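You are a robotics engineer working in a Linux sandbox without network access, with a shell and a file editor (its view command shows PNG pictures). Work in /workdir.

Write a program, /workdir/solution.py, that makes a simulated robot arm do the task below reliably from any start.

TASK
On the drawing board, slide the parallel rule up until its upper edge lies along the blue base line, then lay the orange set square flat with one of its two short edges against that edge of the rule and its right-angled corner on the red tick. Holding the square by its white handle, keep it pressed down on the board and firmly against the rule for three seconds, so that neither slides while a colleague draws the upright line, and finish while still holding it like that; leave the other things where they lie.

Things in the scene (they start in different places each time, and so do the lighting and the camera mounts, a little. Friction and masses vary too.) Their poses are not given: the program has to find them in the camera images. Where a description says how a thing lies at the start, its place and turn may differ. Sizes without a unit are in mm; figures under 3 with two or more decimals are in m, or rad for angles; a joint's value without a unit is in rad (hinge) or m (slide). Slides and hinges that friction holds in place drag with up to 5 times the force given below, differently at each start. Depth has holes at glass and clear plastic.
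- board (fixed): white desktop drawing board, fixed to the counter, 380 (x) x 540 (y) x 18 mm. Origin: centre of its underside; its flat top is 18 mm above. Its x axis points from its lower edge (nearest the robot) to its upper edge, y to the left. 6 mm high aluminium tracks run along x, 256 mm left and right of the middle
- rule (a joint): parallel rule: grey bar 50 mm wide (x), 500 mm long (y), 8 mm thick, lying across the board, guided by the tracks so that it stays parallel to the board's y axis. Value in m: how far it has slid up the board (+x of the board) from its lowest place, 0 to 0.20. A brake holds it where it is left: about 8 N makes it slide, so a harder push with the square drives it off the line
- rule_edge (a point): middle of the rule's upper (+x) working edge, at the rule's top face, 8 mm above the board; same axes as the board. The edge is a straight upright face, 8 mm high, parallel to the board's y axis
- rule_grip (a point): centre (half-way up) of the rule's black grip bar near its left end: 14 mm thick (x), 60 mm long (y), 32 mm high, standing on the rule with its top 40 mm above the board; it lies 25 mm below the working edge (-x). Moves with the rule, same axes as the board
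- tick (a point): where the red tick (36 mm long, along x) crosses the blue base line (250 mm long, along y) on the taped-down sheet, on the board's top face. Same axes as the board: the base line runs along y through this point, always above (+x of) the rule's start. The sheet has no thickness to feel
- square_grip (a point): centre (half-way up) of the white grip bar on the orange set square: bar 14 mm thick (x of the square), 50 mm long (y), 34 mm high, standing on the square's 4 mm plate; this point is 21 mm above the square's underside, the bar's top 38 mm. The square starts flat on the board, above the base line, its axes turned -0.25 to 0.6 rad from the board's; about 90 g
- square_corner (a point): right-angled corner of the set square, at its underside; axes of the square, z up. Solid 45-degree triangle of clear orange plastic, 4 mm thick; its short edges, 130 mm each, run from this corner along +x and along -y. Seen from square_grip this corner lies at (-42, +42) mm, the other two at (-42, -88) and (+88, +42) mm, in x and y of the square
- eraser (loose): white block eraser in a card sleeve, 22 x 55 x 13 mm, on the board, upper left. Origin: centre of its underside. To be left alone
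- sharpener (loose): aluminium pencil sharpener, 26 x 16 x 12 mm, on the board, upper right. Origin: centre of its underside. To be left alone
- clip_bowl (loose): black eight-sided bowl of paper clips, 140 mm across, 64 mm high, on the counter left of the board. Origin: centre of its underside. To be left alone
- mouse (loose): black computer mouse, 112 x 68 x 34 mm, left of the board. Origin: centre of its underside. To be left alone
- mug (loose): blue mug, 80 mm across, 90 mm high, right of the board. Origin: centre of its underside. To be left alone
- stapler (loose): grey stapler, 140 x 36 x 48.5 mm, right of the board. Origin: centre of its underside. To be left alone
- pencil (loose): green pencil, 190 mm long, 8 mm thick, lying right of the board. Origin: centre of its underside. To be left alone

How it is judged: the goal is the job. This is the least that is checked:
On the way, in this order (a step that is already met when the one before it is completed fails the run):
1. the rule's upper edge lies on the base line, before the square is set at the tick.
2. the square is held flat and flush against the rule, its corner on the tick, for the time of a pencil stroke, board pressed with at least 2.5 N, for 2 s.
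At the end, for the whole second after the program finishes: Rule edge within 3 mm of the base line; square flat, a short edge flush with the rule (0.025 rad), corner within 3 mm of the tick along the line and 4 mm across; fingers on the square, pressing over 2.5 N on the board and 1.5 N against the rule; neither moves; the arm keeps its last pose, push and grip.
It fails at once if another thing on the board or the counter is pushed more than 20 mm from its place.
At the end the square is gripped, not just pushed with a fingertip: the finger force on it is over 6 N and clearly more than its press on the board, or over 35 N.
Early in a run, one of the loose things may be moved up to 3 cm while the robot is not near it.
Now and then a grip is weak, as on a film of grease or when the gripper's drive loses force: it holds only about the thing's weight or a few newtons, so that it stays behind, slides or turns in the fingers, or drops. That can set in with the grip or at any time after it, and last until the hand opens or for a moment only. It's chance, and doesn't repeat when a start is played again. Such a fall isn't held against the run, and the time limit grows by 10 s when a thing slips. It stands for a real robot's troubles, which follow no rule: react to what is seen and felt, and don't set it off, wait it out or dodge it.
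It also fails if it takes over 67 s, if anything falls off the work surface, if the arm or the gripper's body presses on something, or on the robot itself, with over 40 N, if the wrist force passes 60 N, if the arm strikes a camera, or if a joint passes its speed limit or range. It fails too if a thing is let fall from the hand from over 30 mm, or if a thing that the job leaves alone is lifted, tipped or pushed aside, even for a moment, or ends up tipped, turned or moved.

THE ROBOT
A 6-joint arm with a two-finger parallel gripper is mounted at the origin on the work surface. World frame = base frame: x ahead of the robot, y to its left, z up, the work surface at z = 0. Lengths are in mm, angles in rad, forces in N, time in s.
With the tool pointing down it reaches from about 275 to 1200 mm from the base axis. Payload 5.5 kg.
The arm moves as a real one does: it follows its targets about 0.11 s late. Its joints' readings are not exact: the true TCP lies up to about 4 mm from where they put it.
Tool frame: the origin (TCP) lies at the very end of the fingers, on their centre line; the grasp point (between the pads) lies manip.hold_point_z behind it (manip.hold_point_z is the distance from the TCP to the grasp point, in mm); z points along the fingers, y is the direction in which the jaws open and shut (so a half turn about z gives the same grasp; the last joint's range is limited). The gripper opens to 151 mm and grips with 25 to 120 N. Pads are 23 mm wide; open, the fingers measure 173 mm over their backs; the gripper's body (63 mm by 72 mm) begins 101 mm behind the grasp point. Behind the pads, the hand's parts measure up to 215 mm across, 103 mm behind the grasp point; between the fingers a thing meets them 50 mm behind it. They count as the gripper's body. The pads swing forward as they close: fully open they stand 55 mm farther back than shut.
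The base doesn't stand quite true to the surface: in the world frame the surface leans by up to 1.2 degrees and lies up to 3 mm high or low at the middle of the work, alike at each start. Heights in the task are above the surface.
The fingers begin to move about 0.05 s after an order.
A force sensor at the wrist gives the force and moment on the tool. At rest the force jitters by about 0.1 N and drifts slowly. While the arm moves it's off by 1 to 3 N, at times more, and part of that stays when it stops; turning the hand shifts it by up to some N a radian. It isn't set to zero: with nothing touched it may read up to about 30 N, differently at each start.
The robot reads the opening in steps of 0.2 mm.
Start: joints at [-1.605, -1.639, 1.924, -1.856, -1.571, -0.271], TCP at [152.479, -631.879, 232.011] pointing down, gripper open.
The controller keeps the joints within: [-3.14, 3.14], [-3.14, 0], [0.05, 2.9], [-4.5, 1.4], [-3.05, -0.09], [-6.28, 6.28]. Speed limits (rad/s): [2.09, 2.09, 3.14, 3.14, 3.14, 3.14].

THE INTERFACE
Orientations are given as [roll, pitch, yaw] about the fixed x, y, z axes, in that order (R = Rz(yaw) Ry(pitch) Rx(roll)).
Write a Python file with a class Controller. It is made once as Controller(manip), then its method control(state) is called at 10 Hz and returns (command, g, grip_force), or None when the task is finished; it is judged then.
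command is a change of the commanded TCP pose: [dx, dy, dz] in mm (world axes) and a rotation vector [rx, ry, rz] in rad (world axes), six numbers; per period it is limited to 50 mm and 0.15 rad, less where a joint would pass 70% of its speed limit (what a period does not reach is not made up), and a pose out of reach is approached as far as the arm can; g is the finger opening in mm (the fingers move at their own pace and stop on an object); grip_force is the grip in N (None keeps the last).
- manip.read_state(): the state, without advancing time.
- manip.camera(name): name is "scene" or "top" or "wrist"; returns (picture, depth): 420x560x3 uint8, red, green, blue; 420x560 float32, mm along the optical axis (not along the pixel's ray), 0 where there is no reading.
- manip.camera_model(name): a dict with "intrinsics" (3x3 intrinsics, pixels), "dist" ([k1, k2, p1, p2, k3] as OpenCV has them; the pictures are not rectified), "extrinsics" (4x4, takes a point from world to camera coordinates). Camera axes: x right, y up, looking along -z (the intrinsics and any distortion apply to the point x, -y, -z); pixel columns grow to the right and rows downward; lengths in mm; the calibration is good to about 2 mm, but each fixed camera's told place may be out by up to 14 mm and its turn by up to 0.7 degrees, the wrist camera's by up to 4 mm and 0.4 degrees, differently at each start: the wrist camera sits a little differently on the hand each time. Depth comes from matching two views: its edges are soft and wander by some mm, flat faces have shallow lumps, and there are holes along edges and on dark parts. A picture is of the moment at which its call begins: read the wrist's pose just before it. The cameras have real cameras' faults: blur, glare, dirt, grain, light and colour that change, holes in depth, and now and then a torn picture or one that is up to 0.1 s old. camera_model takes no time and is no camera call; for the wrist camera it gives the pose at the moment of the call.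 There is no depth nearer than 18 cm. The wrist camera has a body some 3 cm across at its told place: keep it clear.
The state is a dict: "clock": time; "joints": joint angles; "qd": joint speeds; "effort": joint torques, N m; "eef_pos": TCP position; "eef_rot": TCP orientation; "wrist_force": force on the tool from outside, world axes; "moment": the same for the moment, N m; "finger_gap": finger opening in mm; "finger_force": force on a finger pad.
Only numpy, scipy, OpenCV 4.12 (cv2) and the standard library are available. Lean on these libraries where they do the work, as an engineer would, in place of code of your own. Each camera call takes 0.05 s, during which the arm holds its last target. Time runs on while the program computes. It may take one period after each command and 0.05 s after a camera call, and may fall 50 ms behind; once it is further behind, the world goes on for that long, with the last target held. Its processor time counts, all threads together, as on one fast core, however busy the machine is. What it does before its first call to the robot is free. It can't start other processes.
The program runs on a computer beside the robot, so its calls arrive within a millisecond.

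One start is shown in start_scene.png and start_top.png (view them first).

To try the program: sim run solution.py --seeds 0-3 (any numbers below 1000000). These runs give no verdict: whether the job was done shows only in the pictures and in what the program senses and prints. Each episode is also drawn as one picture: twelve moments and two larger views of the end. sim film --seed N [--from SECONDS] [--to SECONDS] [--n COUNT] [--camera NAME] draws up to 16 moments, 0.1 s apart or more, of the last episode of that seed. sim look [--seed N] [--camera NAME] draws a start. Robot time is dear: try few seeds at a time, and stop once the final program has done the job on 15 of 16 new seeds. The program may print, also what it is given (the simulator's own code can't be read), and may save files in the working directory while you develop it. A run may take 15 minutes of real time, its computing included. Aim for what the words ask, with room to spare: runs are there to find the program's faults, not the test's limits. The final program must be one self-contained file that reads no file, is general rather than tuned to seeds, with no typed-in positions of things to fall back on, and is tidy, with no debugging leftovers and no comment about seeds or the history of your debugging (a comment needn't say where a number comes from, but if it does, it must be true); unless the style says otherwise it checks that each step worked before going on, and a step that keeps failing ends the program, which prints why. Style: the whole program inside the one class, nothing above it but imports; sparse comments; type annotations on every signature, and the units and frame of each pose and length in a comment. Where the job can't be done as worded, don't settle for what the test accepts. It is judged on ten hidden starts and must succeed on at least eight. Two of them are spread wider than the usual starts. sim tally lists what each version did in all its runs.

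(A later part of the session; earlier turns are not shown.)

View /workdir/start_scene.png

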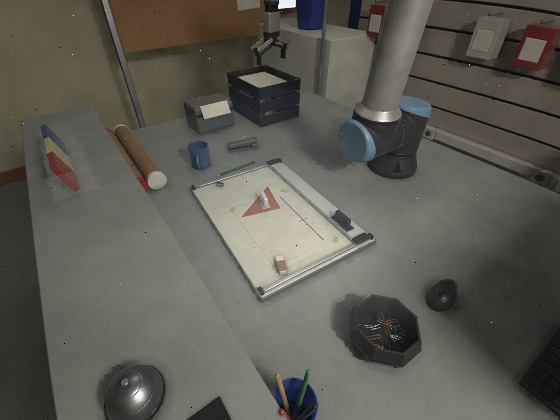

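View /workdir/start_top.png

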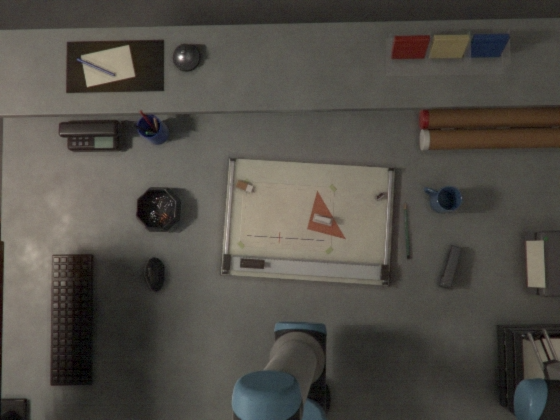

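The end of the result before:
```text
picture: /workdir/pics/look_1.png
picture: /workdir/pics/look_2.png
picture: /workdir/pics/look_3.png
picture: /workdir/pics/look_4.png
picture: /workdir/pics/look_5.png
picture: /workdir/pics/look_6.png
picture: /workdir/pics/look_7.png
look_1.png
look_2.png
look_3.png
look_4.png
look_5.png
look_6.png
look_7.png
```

```bash
cd /workdir; python3 -c "
import cv2,numpy as np
I=[cv2.imread('pics/look_%d.png'%i) for i in range(1,7)]
print(I[0].shape)
cv2.imwrite('m.png',np.vstack([np.hstack(I[:3]),np.hstack(I[3:])]))
"; python3 -c "import matplotlib; print(matplotlib.__version__)"
```

View /workdir/m.png

View /workdir/pics/look_7.png

```text
(420, 560, 3)
Traceback (most recent call last):
  File "<string>", line 1, in <module>
    import matplotlib; print(matplotlib.__version__)
    ^^^^^^^^^^^^^^^^^
ModuleNotFoundError: No module named 'matplotlib'
```

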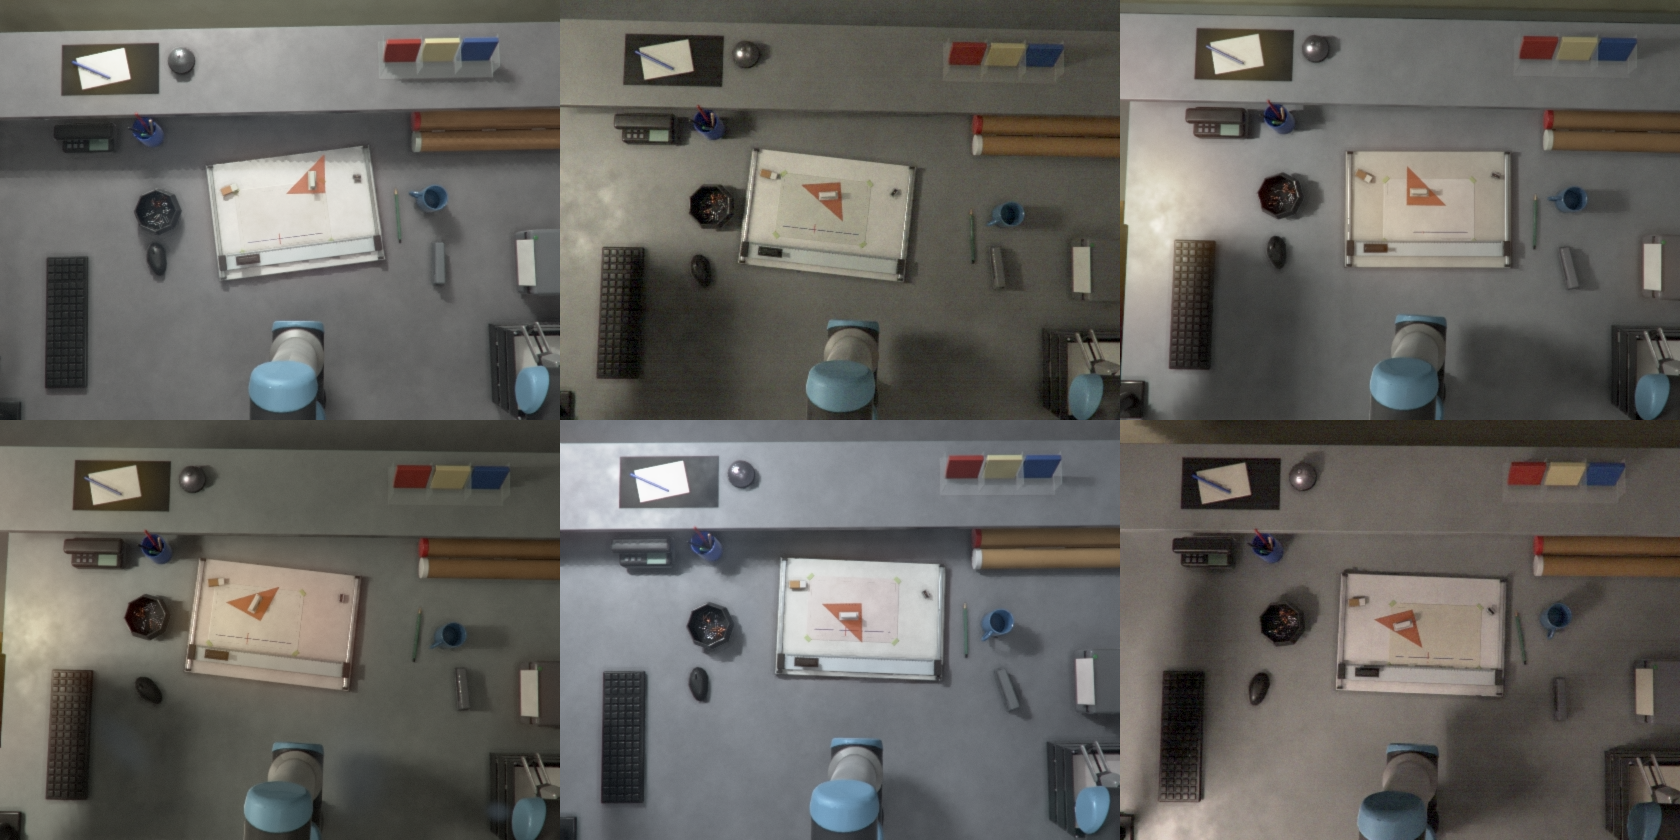

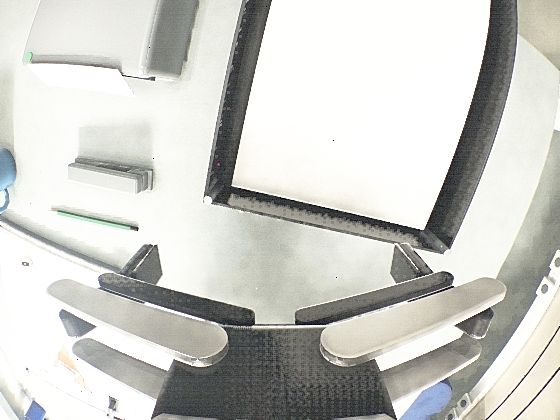

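```bash
cd /workdir; cat > u.py <<'E'
import numpy as np, cv2, pickle, glob
np.set_printoptions(precision=3,suppress=True,linewidth=160)
F=np.diag([1.,-1,-1])
def cloud(m,d):
    v,u=np.mgrid[:420,:560]
    n=cv2.undistortPointsIter(np.stack([u,v],-1).reshape(-1,1,2).astype(float),m['intrinsics'],m['dist'],None,None,(3,30,1e-6)).reshape(420,560,2)
    p=np.dstack([n[...,0]*d,-n[...,1]*d,-d]);T=np.linalg.inv(m['extrinsics'])
    return p@T[:3,:3].T+T[:3,3]
def hm(z,lo,hi,ok):
    c=cv2.applyColorMap(np.clip((z-lo)/(hi-lo)*255,0,255).astype(np.uint8),cv2.COLORMAP_JET);c[~ok]=0;return c
E
python3 -c "
from u import *
o=pickle.load(open(glob.glob('d/s0*')[0],'rb'))
R=[]
for c in ['top','scene']:
  m,i,d=o[c];P=cloud(m,d);print(np.linalg.inv(m['extrinsics'])[:3,3])
  R.append(np.hstack([i[...,::-1],hm(P[...,2],-30,60,d>0),hm(P[...,2],0,400,d>0)]))
  if c=='top':
    for v in range(60,330,10):print(v,P[v,300])
cv2.imwrite('m.png',np.vstack(R))
"
```

View /workdir/m.png

```text
[ 444.321   21.354 1716.049]
60 [1048.006  -32.541  156.723]
70 [1016.06   -32.017  159.414]
80 [984.995 -31.563 160.131]
90 [955.385 -31.248 156.768]
100 [923.996 -30.744 159.037]
110 [ 444.321   21.354 1716.049]
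120 [903.842 -34.897   7.013]
130 [869.641 -34.32   10.421]
140 [836.84  -33.913   8.726]
150 [801.959 -33.184  17.043]
160 [769.94  -32.868  12.556]
170 [736.048 -32.222  18.501]
180 [701.738 -31.43   29.284]
190 [669.704 -31.056  26.785]
200 [638.05  -30.786  20.922]
210 [ 444.321   21.354 1716.049]
220 [571.379 -29.066  48.046]
230 [539.832 -28.682  46.16 ]
240 [508.883 -28.749  29.055]
250 [477.083 -28.367  26.985]
260 [445.287 -27.775  32.1  ]
270 [413.651 -27.375  30.694]
280 [381.72  -27.23   20.406]
290 [349.444 -27.105   9.288]
300 [317.804 -26.61   11.173]
310 [286.247 -26.138  12.292]
320 [258.414 -24.775  45.729]
[968.706 596.005 672.109]
```

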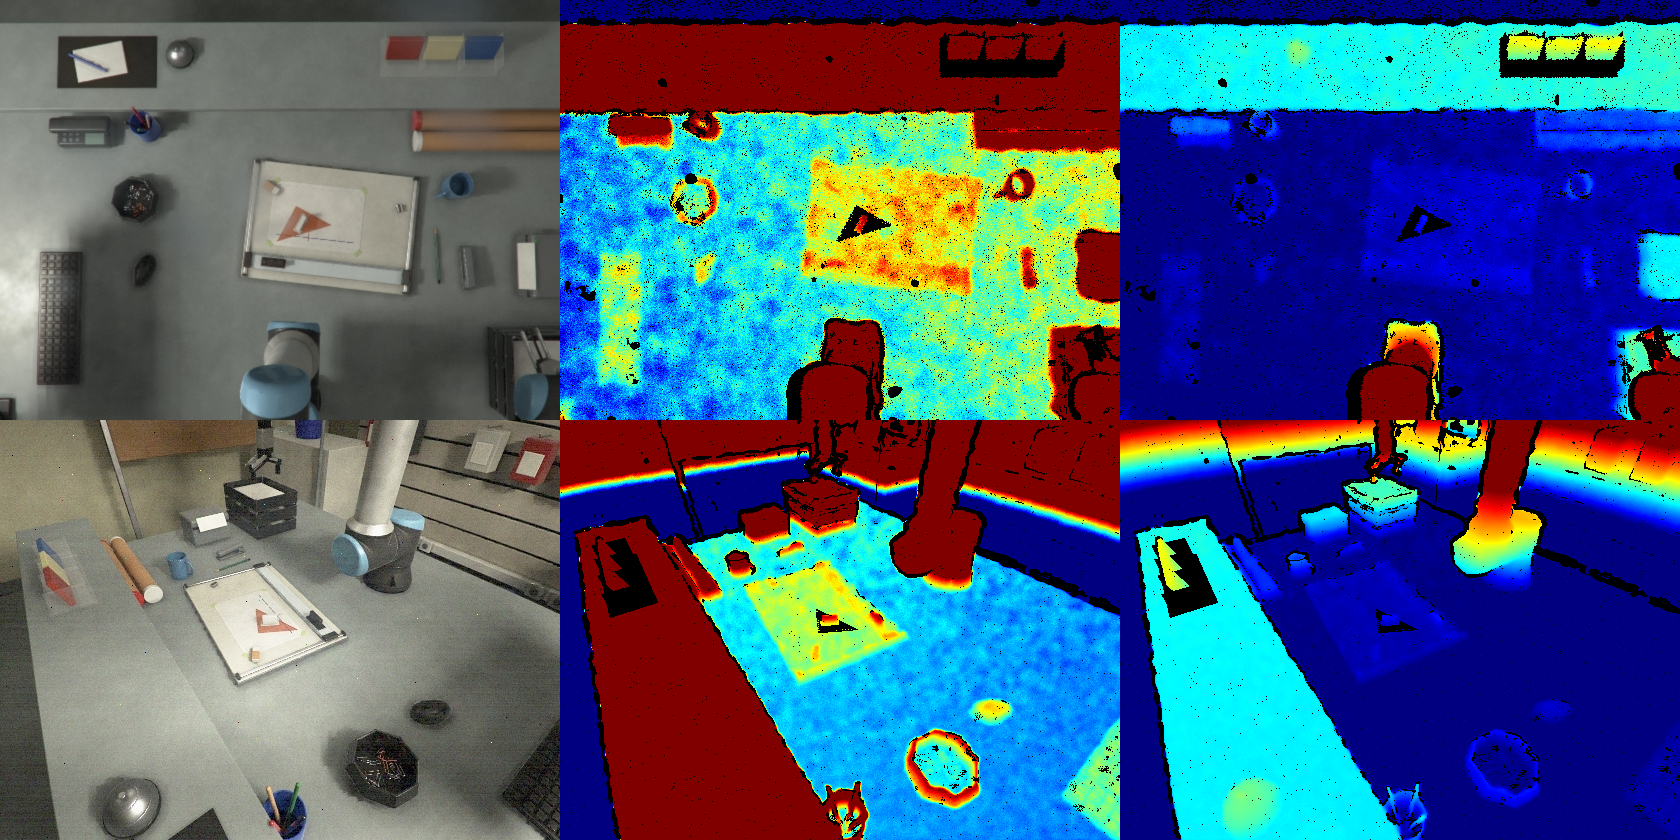

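```bash
cd /workdir; cat > base.py <<'E'
import numpy as np, cv2, pickle, time
from scipy.spatial.transform import Rotation
class Controller:
    def __init__(self, manip):
        self.manip=manip; self.state=manip.read_state()
        self.pos=np.array(self.state['eef_pos'],float); self.rot=Rotation.from_euler('xyz',self.state['eef_rot'])
        self.gap=151.;self.force=60.
        self.job=self.run(); self.log=[]; self.tag=int(time.time()*1000)%10**8
        np.set_printoptions(precision=2,suppress=True,linewidth=200)
    def control(self,st):
        self.state=st
        p,r=self.pos.copy(),self.rot
        try: next(self.job)
        except StopIteration:
            pickle.dump(self.log,open('d/e_%d.pkl'%self.tag,'wb'));print('tag',self.tag);return None
        return np.r_[self.pos-p,(self.rot*r.inv()).as_rotvec()],self.gap,self.force
    def shot(self,name,lab=''):
        m=self.manip.camera_model(name);st=self.manip.read_state();i,d=self.manip.camera(name)
        s=dict(m,rgb=i,depth=d,state=st,lab=lab,name=name);self.log.append(s);return s
    def project(self,s,P):
        E=s['extrinsics'];c=P@E[:3,:3].T+E[:3,3]
        x,y=-c[...,0]/c[...,2],c[...,1]/c[...,2];r=x*x+y*y;k=s['dist'];f=1+r*(k[0]+r*(k[1]+r*k[4]));K=s['intrinsics']
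        return np.stack([K[0,0]*x*f+K[0,2],K[1,1]*y*f+K[1,2]],-1).astype(np.float32)
    def board(self):
        s=self.shot('top')
        X,Y=np.meshgrid(np.arange(150,1100,5.),np.arange(-700,700,5.),indexing='ij')
        uv=self.project(s,np.dstack([X,Y,X*0+18]))
        g=np.log(cv2.remap(s['rgb'],uv,None,1).max(2).astype(np.float32)+20)
        a,b=np.mgrid[-300:301:5.,-350:351:5.];best=(-1e9,)
        for yaw in np.arange(-.5,.51,.04):
            u,v=a*np.cos(yaw)+b*np.sin(yaw),b*np.cos(yaw)-a*np.sin(yaw)
            d=np.maximum(abs(u)-190,abs(v)-260);i=(d<0)&(d>-40);o=(d>0)&(d<30)
            r=cv2.filter2D(g,-1,(i/i.sum()-o/o.sum()).astype(np.float32));k=np.unravel_index(r.argmax(),r.shape)
            best=max(best,(r[k],X[k],Y[k],yaw))
        print(best);return best[1:]
    def down(self,yaw): return Rotation.from_euler('xyz',[np.pi,0,yaw])
    def move(self,p,rot,v=350.,w=1.2):
        p0,r0=self.pos.copy(),self.rot;rv=(rot*r0.inv()).as_rotvec();d=np.linalg.norm(p-p0)
        n=int(np.ceil(10*max(1.57*d/v,1.57*np.linalg.norm(rv)/w,np.sqrt(d/200),.1)))
        for i in range(1,n+1):
            f=.5-.5*np.cos(np.pi*i/n);self.pos=p0+f*(p-p0);self.rot=Rotation.from_rotvec(rv*f)*r0;yield
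    def wait(self,n):
        for _ in range(n): yield
    def rep(self,l=''):
        s=self.state;print(l,round(s['clock'],2),self.pos,s['eef_pos']-self.pos,1000*(Rotation.from_euler('xyz',s['eef_rot'])*self.rot.inv()).as_rotvec(),'F',s['wrist_force'],'M',s['moment'],round(s['finger_gap'],1),round(s['finger_force'],1))
E
cp base.py p1.py; cat >> p1.py <<'E'
    def run(self):
        x,y,yaw=self.board();R=Rotation.from_euler('z',yaw)
        B=lambda *p:np.array([x,y,18.])+R.apply(p)
        yield
        self.gap=50
        yield from self.move(self.pos+[0,0,40],self.rot)
        for lab,p,a in [('a',B(0,-30,200),-np.pi/2),('b',B(-20,60,120),-np.pi/2),('c',B(-100,170,70),-np.pi/2),('d',B(-60,0,120),0),('e',B(0,0,120),np.pi/2)]:
            yield from self.move(p,self.down(yaw+a),v=450)
            for i in range(5):
                yield; self.rep(lab)
            print(self.state['joints'])
            self.shot('wrist',lab);yield;self.shot('wrist',lab);yield
E
sim run p1.py --seeds 0-2
```

```text
seed 0: ran (14.05 s)
  peaks (forces smoothed over 0.04 s; joint_speed as a share of its limit): {'wrist_N': 1.5, 'joint_speed': 0.45}
  printed:
    (np.float32(0.32387513), np.float64(550.0), np.float64(-130.0), np.float64(-0.14000000000000018))
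    a 2.95 [ 545.81 -159.71  218.  ] [-0.66 -0.79  0.08] [0.07 0.06 0.94] F [ 3.95  4.51 -7.22] M [ 0.24 -0.13  0.05] 50.0 0.0
    a 3.05 [ 545.81 -159.71  218.  ] [-0.09 -0.09  0.01] [-0.01  0.07  0.28] F [ 3.62  3.94 -7.4 ] M [ 0.18 -0.07  0.05] 50.0 0.0
    a 3.15 [ 545.81 -159.71  218.  ] [ 0.01 -0.02  0.  ] [-0.01  0.05  0.08] F [ 3.65  3.94 -7.71] M [ 0.16 -0.05  0.05] 50.0 0.0
    a 3.25 [ 545.81 -159.71  218.  ] [ 0.01 -0.02 -0.01] [-0.02  0.04  0.01] F [ 3.6   3.86 -7.38] M [ 0.15 -0.05  0.05] 50.0 0.0
    a 3.35 [ 545.81 -159.71  218.  ] [ 0.04 -0.05  0.05] [-0.06 -0.02 -0.06] F [ 3.58  3.94 -7.16] M [ 0.16 -0.05  0.05] 50.0 0.0
    [-0.6  -1.78  2.07 -1.86 -1.57  1.12]
    b 4.55 [538.57 -67.8  138.  ] [-0.14 -0.97  0.81] [0.26 0.52 0.3 ] F [ 3.57  5.01 -7.97] M [ 0.28 -0.03  0.04] 50.0 0.0
    b 4.65 [538.57 -67.8  138.  ] [-0.07 -0.06  0.09] [0.09 0.21 0.21] F [ 3.42  4.12 -7.44] M [ 0.16 -0.04  0.04] 50.0 0.0
    b 4.75 [538.57 -67.8  138.  ] [ 0.   -0.04  0.03] [-0.05  0.07  0.02] F [ 3.28  3.71 -6.99] M [ 0.15 -0.05  0.05] 50.0 0.0
    b 4.85 [538.57 -67.8  138.  ] [ 0.02 -0.04  0.01] [-0.03  0.02 -0.07] F [ 3.28  3.69 -7.33] M [ 0.15 -0.04  0.06] 50.0 0.0
    b 4.95 [538.57 -67.8  138.  ] [0.01 0.   0.02] [-0.    0.01  0.02] F [ 3.33  4.02 -7.31] M [ 0.15 -0.05  0.05] 50.0 0.0
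    [-0.45 -1.77  2.21 -2.01 -1.57  1.26]
    c 6.25 [474.7   52.29  88.  ] [ 0.49 -1.1   0.44] [0.11 0.25 0.3 ] F [ 2.66  4.49 -7.53] M [0.28 0.02 0.05] 50.0 0.0
    c 6.35 [474.7   52.29  88.  ] [ 0.04 -0.1   0.06] [0.03 0.07 0.21] F [ 3.4   4.19 -7.11] M [ 0.17 -0.05  0.05] 50.0 0.0
    c 6.45 [474.7   52.29  88.  ] [ 0.02 -0.02  0.06] [-0.04 -0.04  0.03] F [ 3.41  4.04 -7.26] M [ 0.15 -0.05  0.05] 50.0 0.0
    c 6.55 [474.7   52.29  88.  ] [ 0.01 -0.03  0.03] [-0.03  0.03 -0.01] F [ 3.53  3.9  -7.25] M [ 0.14 -0.05  0.05] 50.0 0.0
    c 6.65 [474.7   52.29  88.  ] [ 0.01 -0.03  0.02] [-0.09  0.04 -0.01] F [ 3.39  3.93 -7.4 ] M [ 0.16 -0.05  0.05] 50.0 0.0
    [-0.26 -1.86  2.37 -2.09 -1.57  1.45]
    d 9.15 [ 490.59 -121.63  138.  ] [ 0.02  0.26 -0.03] [-0.1  -0.13 -3.52] F [-0.95  2.85 -7.22] M [-0.    0.06  0.02] 50.0 0.0
    d 9.25 [ 490.59 -121.63  138.  ] [0.03 0.01 0.03] [-0.04 -0.06 -0.68] F [-1.16  3.09 -7.09] M [0.03 0.07 0.02] 50.0 0.0
    d 9.35 [ 490.59 -121.63  138.  ] [ 0.01  0.   -0.01] [ 0.06  0.   -0.18] F [-0.96  3.   -7.26] M [0.03 0.07 0.02] 50.0 0.0
    d 9.45 [ 490.59 -121.63  138.  ] [ 0.02 -0.03  0.04] [-0.02 -0.05 -0.11] F [-1.04  3.09 -7.29] M [0.03 0.07 0.02] 50.0 0.0
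    d 9.55 [ 490.59 -121.63  138.  ] [-0.   -0.05  0.03] [-0.05 -0.02 -0.05] F [-1.09  3.1  -7.12] M [0.03 0.07 0.02] 50.0 0.0
    [-0.59 -1.85  2.27 -1.99 -1.57 -0.45]
    e 12.05 [ 550. -130.  138.] [-0.11 -0.   -0.  ] [ 0.04  0.01 -3.38] F [-0.31 -1.55 -7.64] M [-0.1  -0.06  0.02] 50.0 0.0
    e 12.15 [ 550. -130.  138.] [-0.   -0.01 -0.  ] [ 0.07  0.01 -0.63] F [-0.04 -1.56 -7.35] M [-0.09 -0.06  0.02] 50.0 0.0
    e 12.25 [ 550. -130.  138.] [ 0.   -0.02  0.02] [ 0.05  0.02 -0.12] F [-0.05 -1.43 -7.31] M [-0.09 -0.06  0.02] 50.0 0.0
    e 12.35 [ 550. -130.  138.] [ 0.04 -0.01  0.05] [ 0.03 -0.09 -0.03] F [-0.04 -1.57 -7.49] M [-0.08 -0.06  0.01] 50.0 0.0
    e 12.45 [ 550. -130.  138.] [ 0.   -0.02  0.03] [ 0.01 -0.01 -0.04] F [-0.23 -1.57 -7.28] M [-0.09 -0.06  0.02] 50.0 0.0
    [-0.55 -1.73  2.18 -2.02 -1.57 -1.98]
    tag 15743651
seed 1: ran (14.55 s)
  peaks (forces smoothed over 0.04 s; joint_speed as a share of its limit): {'wrist_N': 1.51, 'joint_speed': 0.45}
  printed:
    (np.float32(0.46091437), np.float64(585.0), np.float64(25.0), np.float64(0.09999999999999964))
    a 3.45 [588.    -4.85 218.  ] [-0.53 -0.66  0.03] [0.07 0.1  0.43] F [ 0.53 -3.61 -1.7 ] M [ 0.07 -0.06  0.02] 50.0 0.0
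    a 3.55 [588.    -4.85 218.  ] [-0.09 -0.06 -0.  ] [0.   0.08 0.25] F [ 0.76 -3.91 -1.96] M [ 0.01 -0.02  0.02] 50.0 0.0
    a 3.65 [588.    -4.85 218.  ] [-0.02  0.02 -0.  ] [0.04 0.02 0.01] F [ 0.49 -4.17 -2.08] M [ 0.   -0.01  0.03] 50.0 0.0
    a 3.75 [588.    -4.85 218.  ] [-0.01  0.02  0.01] [0.04 0.02 0.03] F [ 0.76 -4.19 -2.08] M [-0.   -0.01  0.02] 50.0 0.0
    a 3.85 [588.    -4.85 218.  ] [ 0.   -0.02 -0.  ] [0.01 0.03 0.01] F [ 0.61 -4.03 -1.93] M [-0.   -0.01  0.02] 50.0 0.0
    [-0.31 -1.74  2.04 -1.87 -1.57  1.16]
    b 5.05 [559.11  82.7  138.  ] [ 0.1  -1.01  0.8 ] [0.19 0.6  0.25] F [-0.2  -3.63 -2.4 ] M [0.11 0.04 0.02] 50.0 0.0
    b 5.15 [559.11  82.7  138.  ] [-0.1  -0.11  0.04] [0.07 0.34 0.15] F [ 0.49 -4.13 -1.54] M [ 0.01 -0.01  0.01] 50.0 0.0
    b 5.25 [559.11  82.7  138.  ] [-0.06  0.02  0.  ] [0.05 0.11 0.1 ] F [ 0.33 -4.2  -1.79] M [-0.   -0.01  0.02] 50.0 0.0
    b 5.35 [559.11  82.7  138.  ] [-0.03  0.01 -0.  ] [0.   0.02 0.03] F [ 0.52 -4.18 -1.76] M [-0.01 -0.01  0.02] 50.0 0.0
    b 5.45 [559.11  82.7  138.  ] [-0.03  0.02 -0.02] [ 0.03  0.07 -0.01] F [ 0.4  -4.25 -1.7 ] M [-0.01 -0.01  0.01] 50.0 0.0
    [-0.17 -1.73  2.18 -2.02 -1.57  1.3 ]
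    c 6.75 [468.53 184.17  88.  ] [ 0.7  -0.94  0.41] [0.05 0.29 0.34] F [ 0.13 -3.73 -2.07] M [0.09 0.09 0.02] 50.0 0.0
    c 6.85 [468.53 184.17  88.  ] [ 0.01 -0.11  0.04] [0.01 0.13 0.19] F [ 0.51 -4.06 -1.92] M [ 0.01 -0.    0.03] 50.0 0.0
    c 6.95 [468.53 184.17  88.  ] [-0.04  0.01 -0.01] [0.01 0.06 0.08] F [ 0.64 -4.1  -1.97] M [-0.01 -0.01  0.02] 50.0 0.0
    c 7.05 [468.53 184.17  88.  ] [-0.04  0.   -0.  ] [-0.02  0.05  0.07] F [ 0.71 -4.41 -2.04] M [-0.   -0.01  0.03] 50.0 0.0
    c 7.15 [468.53 184.17  88.  ] [-0.03  0.01 -0.02] [ 0.03  0.06 -0.02] F [ 0.7  -4.3  -1.74] M [-0.01 -0.01  0.04] 50.0 0.0
    [ 0.02 -1.8   2.33 -2.1  -1.57  1.49]
    d 9.65 [525.3   19.01 138.  ] [-0.06  0.27 -0.03] [-0.05 -0.1  -3.46] F [ 1.44 -1.55 -1.76] M [-0.05  0.01 -0.02] 50.0 0.0
    d 9.75 [525.3   19.01 138.  ] [-0.03  0.04 -0.03] [ 0.    0.05 -0.65] F [ 1.3  -1.19 -1.51] M [-0.03  0.02 -0.02] 50.0 0.0
    d 9.85 [525.3   19.01 138.  ] [-0.02  0.   -0.01] [-0.02  0.04 -0.12] F [ 0.99 -1.09 -1.66] M [-0.01  0.02 -0.02] 50.0 0.0
    d 9.95 [525.3   19.01 138.  ] [-0.03  0.01  0.  ] [-0.01  0.01 -0.  ] F [ 0.99 -1.13 -1.75] M [-0.02  0.02 -0.01] 50.0 0.0
    d 10.05 [525.3   19.01 138.  ] [-0.   -0.01 -0.  ] [-0.02  0.    0.01] F [ 1.07 -0.93 -1.57] M [-0.01  0.02 -0.02] 50.0 0.0
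    [-0.3  -1.81  2.24 -2.   -1.57 -0.4 ]
    e 12.55 [585.  25. 138.] [-0.13 -0.   -0.04] [ 0.04  0.04 -3.29] F [-1.64 -0.36 -1.49] M [-0.04  0.01  0.03] 50.0 0.0
    e 12.65 [585.  25. 138.] [-0.03  0.04 -0.02] [ 0.01  0.01 -0.55] F [-1.83 -0.18 -1.44] M [-0.05  0.01  0.03] 50.0 0.0
    e 12.75 [585.  25. 138.] [-0.02  0.03 -0.01] [ 0.   -0.01 -0.07] F [-2.03 -0.41 -1.67] M [-0.05  0.02  0.04] 50.0 0.0
    e 12.85 [585.  25. 138.] [-0.03  0.02 -0.02] [0.04 0.06 0.03] F [-1.74 -0.12 -1.48] M [-0.04  0.02  0.03] 50.0 0.0
    e 12.95 [585.  25. 138.] [-0.02 -0.01  0.  ] [-0.05  0.03 -0.01] F [-2.09 -0.19 -1.27] M [-0.04  0.01  0.03] 50.0 0.0
    [-0.26 -1.69  2.15 -2.03 -1.57 -1.93]
    tag 15743651
seed 2: ran (14.75 s)
  peaks (forces smoothed over 0.04 s; joint_speed as a share of its limit): {'wrist_N': 1.55, 'joint_speed': 0.45}
  printed:
    (np.float32(0.47156504), np.float64(600.0), np.float64(85.0), np.float64(-0.1000000000000002))
    a 3.65 [597.    55.15 218.  ] [-0.47 -0.72  0.03] [-0.01  0.11  0.49] F [-0.14 -1.84 -6.37] M [ 0.05 -0.14  0.02] 50.0 0.0
    a 3.75 [597.    55.15 218.  ] [-0.06 -0.06  0.05] [-0.02 -0.05  0.22] F [-0.58 -1.84 -5.96] M [-0.   -0.11  0.03] 50.0 0.0
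    a 3.85 [597.    55.15 218.  ] [-0.01 -0.02  0.05] [-0.03 -0.03  0.03] F [-0.46 -1.89 -6.04] M [-0.02 -0.1   0.03] 50.0 0.0
    a 3.95 [597.    55.15 218.  ] [-0.04 -0.01 -0.01] [-0.01  0.06  0.02] F [-0.44 -1.9  -5.99] M [-0.02 -0.1   0.03] 50.0 0.0
    a 4.05 [597.    55.15 218.  ] [-0.05 -0.    0.02] [-0.06  0.07  0.02] F [-0.47 -2.08 -5.99] M [-0.02 -0.1   0.03] 50.0 0.0
    [-0.2  -1.72  2.02 -1.87 -1.57  1.47]
    b 5.25 [586.09 146.7  138.  ] [-0.16 -1.09  0.8 ] [0.03 0.6  0.29] F [-0.35 -1.05 -6.75] M [ 0.1  -0.07  0.03] 50.0 0.0
    b 5.35 [586.09 146.7  138.  ] [-0.16 -0.17  0.03] [-0.05  0.36  0.15] F [-0.46 -1.67 -6.1 ] M [ 0.   -0.1   0.03] 50.0 0.0
    b 5.45 [586.09 146.7  138.  ] [-0.07 -0.    0.02] [-0.03  0.06  0.07] F [-0.27 -2.01 -6.1 ] M [-0.02 -0.1   0.03] 50.0 0.0
    b 5.55 [586.09 146.7  138.  ] [-0.02 -0.04  0.03] [-0.05 -0.   -0.03] F [-0.44 -2.06 -6.18] M [-0.01 -0.11  0.03] 50.0 0.0
    b 5.65 [586.09 146.7  138.  ] [-0.04 -0.    0.01] [-0.02  0.04  0.03] F [-0.45 -1.79 -6.32] M [-0.02 -0.1   0.03] 50.0 0.0
    [-0.05 -1.66  2.12 -2.03 -1.57  1.62]
    c 6.95 [517.47 264.13  88.  ] [ 0.46 -1.14  0.43] [-0.04  0.29  0.36] F [-0.62 -1.18 -6.58] M [ 0.11 -0.02  0.02] 50.0 0.0
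    c 7.05 [517.47 264.13  88.  ] [-0.03 -0.15  0.04] [-0.04  0.19  0.19] F [-0.42 -2.05 -6.14] M [ 0.01 -0.08  0.03] 50.0 0.0
    c 7.15 [517.47 264.13  88.  ] [-0.09 -0.06 -0.02] [-0.1   0.14  0.05] F [-0.49 -1.86 -5.95] M [-0.01 -0.09  0.03] 50.0 0.0
    c 7.25 [517.47 264.13  88.  ] [-0.01  0.    0.04] [ 0.   -0.05  0.02] F [-0.58 -2.04 -6.41] M [-0.01 -0.09  0.03] 50.0 0.0
    c 7.35 [517.47 264.13  88.  ] [-0.01 -0.02  0.04] [-0.02 -0.03 -0.08] F [-0.41 -1.96 -6.09] M [-0.01 -0.1   0.03] 50.0 0.0
    [ 0.17 -1.65  2.21 -2.13 -1.57  1.84]
    d 9.85 [540.3   90.99 138.  ] [-0.04  0.27 -0.07] [-0.06 -0.06 -3.44] F [-0.32 -0.83 -6.3 ] M [ 0.05 -0.03  0.01] 50.0 0.0
    d 9.95 [540.3   90.99 138.  ] [-0.01  0.02  0.03] [-0.02 -0.1  -0.64] F [-0.38 -0.56 -6.65] M [ 0.08 -0.03 -0.  ] 50.0 0.0
    d 10.05 [540.3   90.99 138.  ] [-0.01 -0.03  0.06] [-0.01 -0.13 -0.16] F [-0.27 -0.84 -6.31] M [ 0.09 -0.02 -0.01] 50.0 0.0
    d 10.15 [540.3   90.99 138.  ] [-0.04 -0.    0.  ] [0.02 0.   0.01] F [-0.29 -0.74 -6.54] M [ 0.09 -0.02 -0.01] 50.0 0.0
    d 10.25 [540.3   90.99 138.  ] [-0.01 -0.03  0.02] [ 0.02 -0.05 -0.06] F [-0.32 -0.79 -6.68] M [ 0.08 -0.03  0.  ] 50.0 0.0
    [-0.16 -1.76  2.21 -2.01 -1.57 -0.06]
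    e 12.75 [600.  85. 138.] [-0.13 -0.01  0.01] [ 0.09  0.04 -3.33] F [-1.24 -0.64 -6.14] M [ 0.01  0.07 -0.02] 50.0 0.0
    e 12.85 [600.  85. 138.] [-0.04 -0.01  0.  ] [ 0.05  0.03 -0.61] F [-1.72 -0.64 -5.98] M [ 0.01  0.07 -0.01] 50.0 0.0
    e 12.95 [600.  85. 138.] [-0.01 -0.04  0.01] [ 0.06  0.02 -0.15] F [-1.48 -0.94 -6.14] M [ 0.01  0.08 -0.02] 50.0 0.0
    e 13.05 [600.  85. 138.] [ 0.01 -0.02  0.05] [ 0.05 -0.07 -0.05] F [-1.5  -0.59 -6.2 ] M [ 0.01  0.08 -0.02] 50.0 0.0
    e 13.15 [600.  85. 138.] [-0.01 -0.02  0.04] [ 0.03 -0.06  0.01] F [-1.5  -0.67 -6.21] M [ 0.01  0.08 -0.01] 50.0 0.0
    [-0.15 -1.65  2.12 -2.03 -1.57 -1.62]
    tag 15743651
seed 0 drawn, picture: /workdir/pics/film_4_0.png
seed 1 drawn, picture: /workdir/pics/film_4_1.png
seed 2 drawn, picture: /workdir/pics/film_4_2.png
3 run
```

```bash
cd /workdir; ls -la d; sed -i "s/self.tag=int(time.time()\*1000)%10\*\*8/self.tag=int(abs(manip.camera_model('top')['extrinsics'][:3,3]).sum()*1000)%10**6/" base.py; python3 -c "
from u import *
L=pickle.load(open(glob.glob('d/e_*')[0],'rb'))
R=[]
for s in L[1::2]:
  P=cloud(s,s['depth']);R.append(np.vstack([s['rgb'][...,::-1],hm(P[...,2],0,60,s['depth']>0)]))
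  print(s['state']['eef_pos'])
R.append(R[0]*0)
cv2.imwrite('m.png',np.vstack([np.hstack(R[:3]),np.hstack(R[3:])]))
"
```

View /workdir/m.png

```text
total 22536
drwxr-xr-x 2 agent agent     4096 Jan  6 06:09 .
drwxr-xr-x 4 agent agent     4096 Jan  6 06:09 ..
-rw-r--r-- 1 agent agent 18121242 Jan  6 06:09 e_15743651.pkl
-rw-r--r-- 1 agent agent  4940761 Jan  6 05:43 s0_1799214229773.pkl
[596.957  55.15  218.016]
[586.05  146.693 138.01 ]
[517.465 264.11   88.044]
[540.287  90.959 138.015]
[599.992  84.979 138.039]
```

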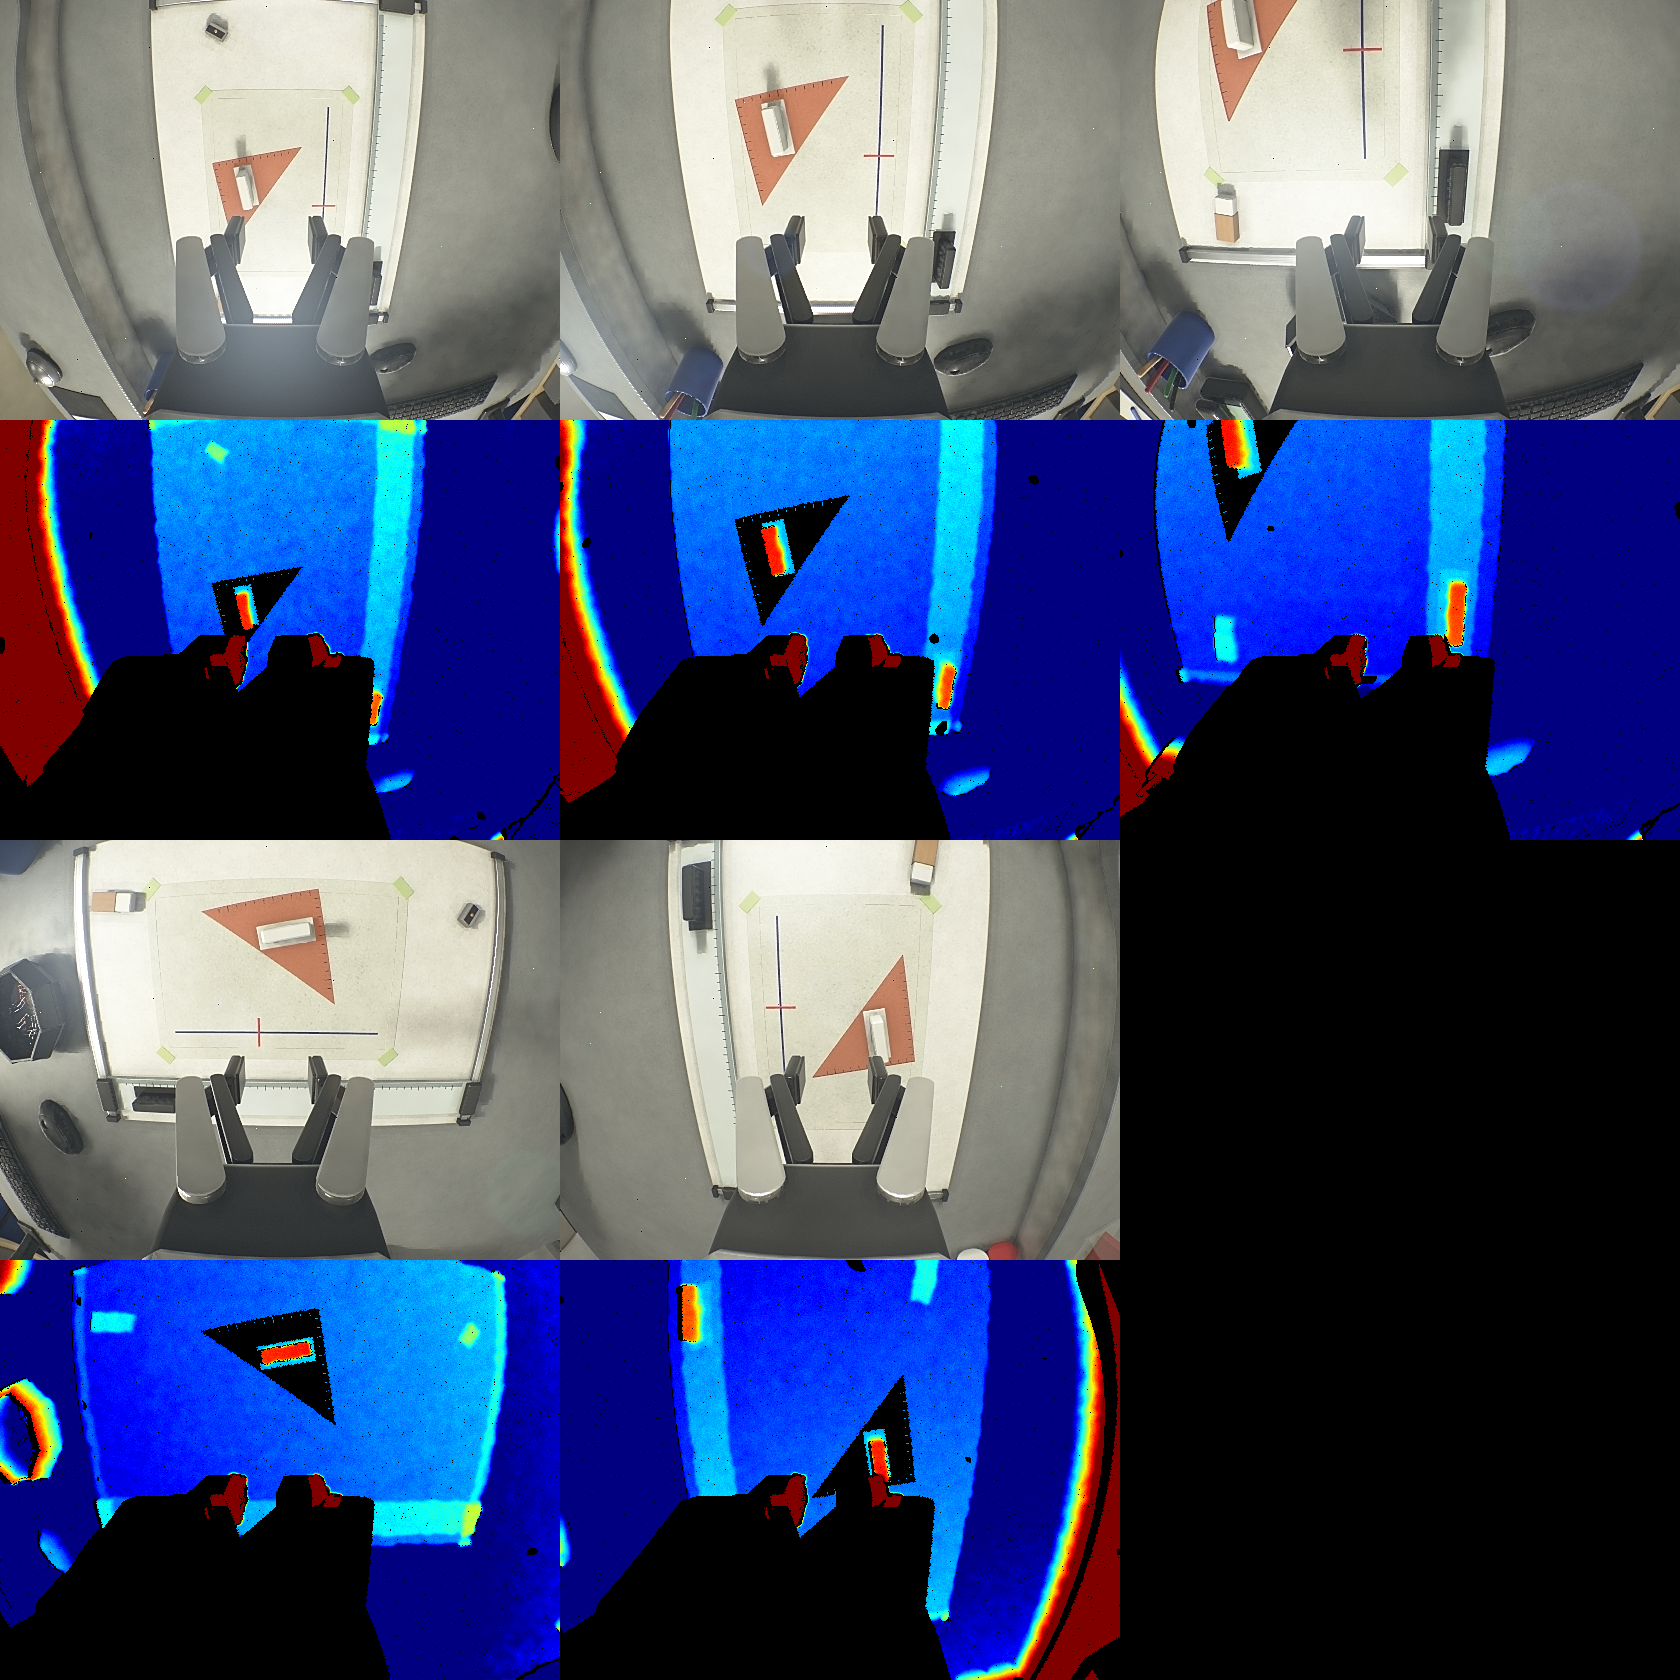

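```bash
cd /workdir; cat > a1.py <<'E'
from u import *
from base import Controller as C
L=pickle.load(open(glob.glob('d/e_*')[0],'rb'))
R=[]
for s in L[1:]:
  P=cloud(s,s['depth']);c,sn=np.cos(-.1),np.sin(-.1)
  u=(P[...,0]-600)*c+(P[...,1]-85)*sn;v=-(P[...,0]-600)*sn+(P[...,1]-85)*c
  Q=P[(s['depth']>0)&(u>-90)&(u<170)&(abs(v)<230)&(P[...,2]<35)]
  A=np.c_[Q[:,0]-600,Q[:,1]-85,np.ones(len(Q))];k=np.ones(len(Q),bool)
  for t in (5,3,2,2):
    w=np.linalg.lstsq(A[k],Q[k,2],rcond=None)[0];r=Q[:,2]-A@w;k=abs(r)<t
  print(s['lab'],w*[1000,1000,1],r[k].std())
  X,Y=np.meshgrid(np.arange(800,400,-1.),np.arange(365,-195,-1.),indexing='ij')
  uv=C.project(None,s,np.dstack([X,Y,w[0]*(X-600)+w[1]*(Y-85)+w[2]]))
  o=cv2.remap(s['rgb'],uv,None,1);R.append(o[...,::-1])
  f=o.astype(float);b=(f[...,2]-f[...,0]>15)&(abs(X-530)<35)&(abs(Y-100)<170)&(f[...,0]<150)
  t=(f[...,0]-f[...,1]>40)&(abs(X-530)<35)&(abs(Y-120)<25)
  print('  tick',X[t].mean(),Y[t].mean(),np.ptp(X[t]),'line',Y[b].min(),Y[b].max())
R=R[::2];R.append(R[0]*0)
cv2.imwrite('m.png',np.vstack([np.hstack(R[:3]),np.hstack(R[3:])]))
cv2.imwrite('m2.png',cv2.resize(L[5]['rgb'][:280,60:420,::-1],None,fx=4,fy=4,interpolation=2))
from scipy.spatial.transform import Rotation as Ro
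st=s['state'];T=np.linalg.inv(s['extrinsics']);print(Ro.from_euler('xyz',st['eef_rot']).inv().apply(T[:3,3]-st['eef_pos']))
E
python3 a1.py
```

View /workdir/m.png

View /workdir/m2.png

```text
a [  2.777 -19.603  12.338] 0.8742118567626704
  tick 533.0 117.75 2.0 line 248.0 269.0
a [  3.027 -19.572  12.328] 0.8776416430089575
  tick 532.8 117.8 3.0 line 250.0 269.0
b [  2.212 -20.877  12.903] 0.8092098793799943
Traceback (most recent call last):
  File "/workdir/a1.py", line 18, in <module>
    print('  tick',X[t].mean(),Y[t].mean(),np.ptp(X[t]),'line',Y[b].min(),Y[b].max())
                                                               ~~~~~~~~^^
ValueError: zero-size array to reduction operation minimum which has no identity
```

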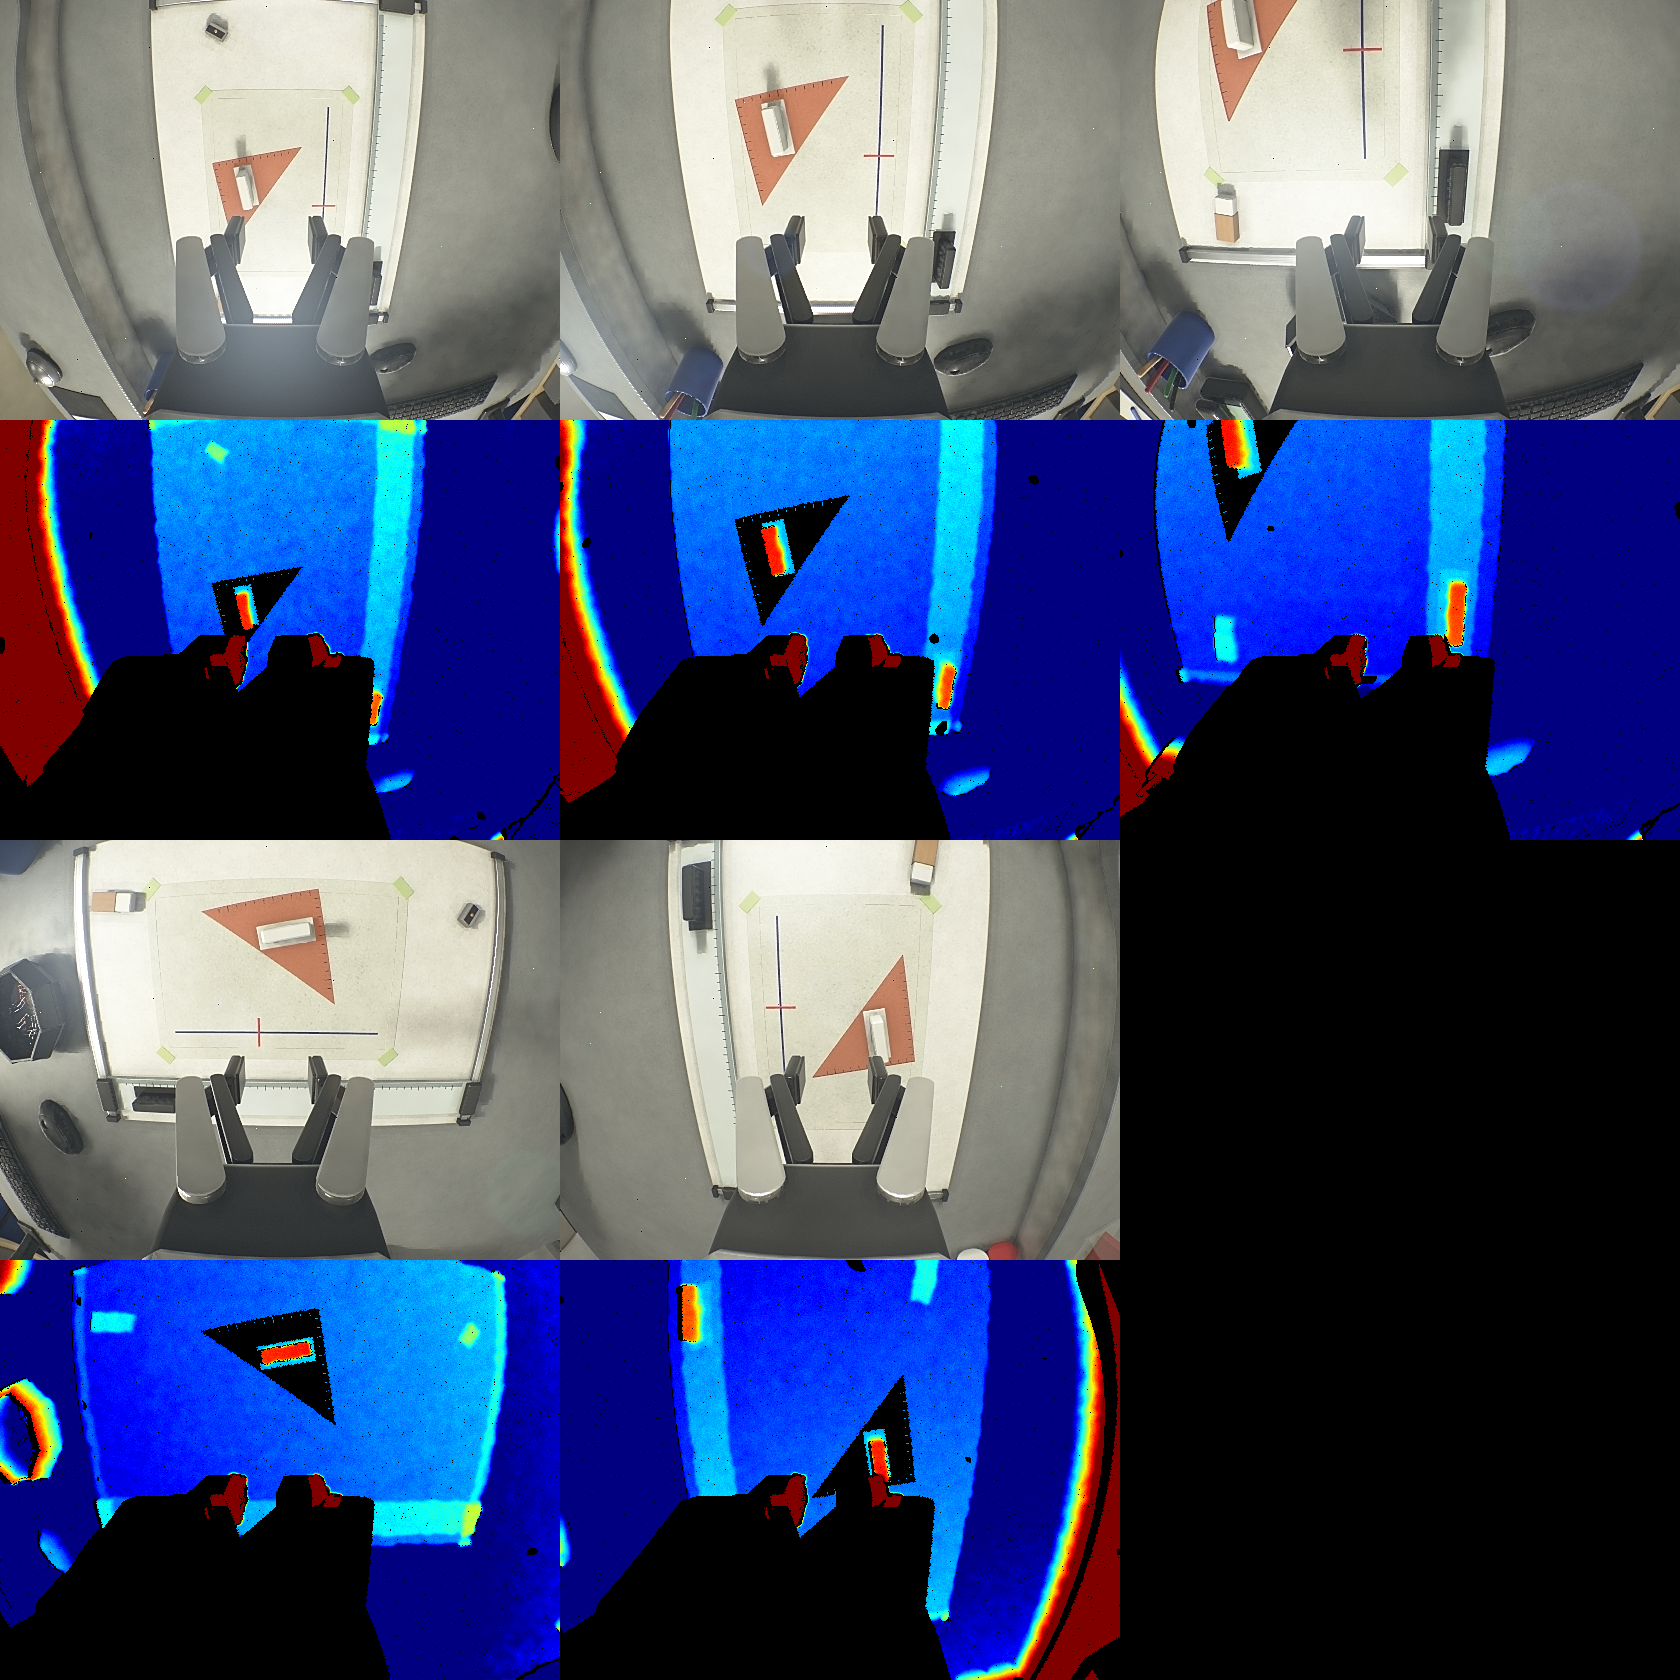

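```text
The path /workdir/m2.png does not exist. Please provide a valid path.
```

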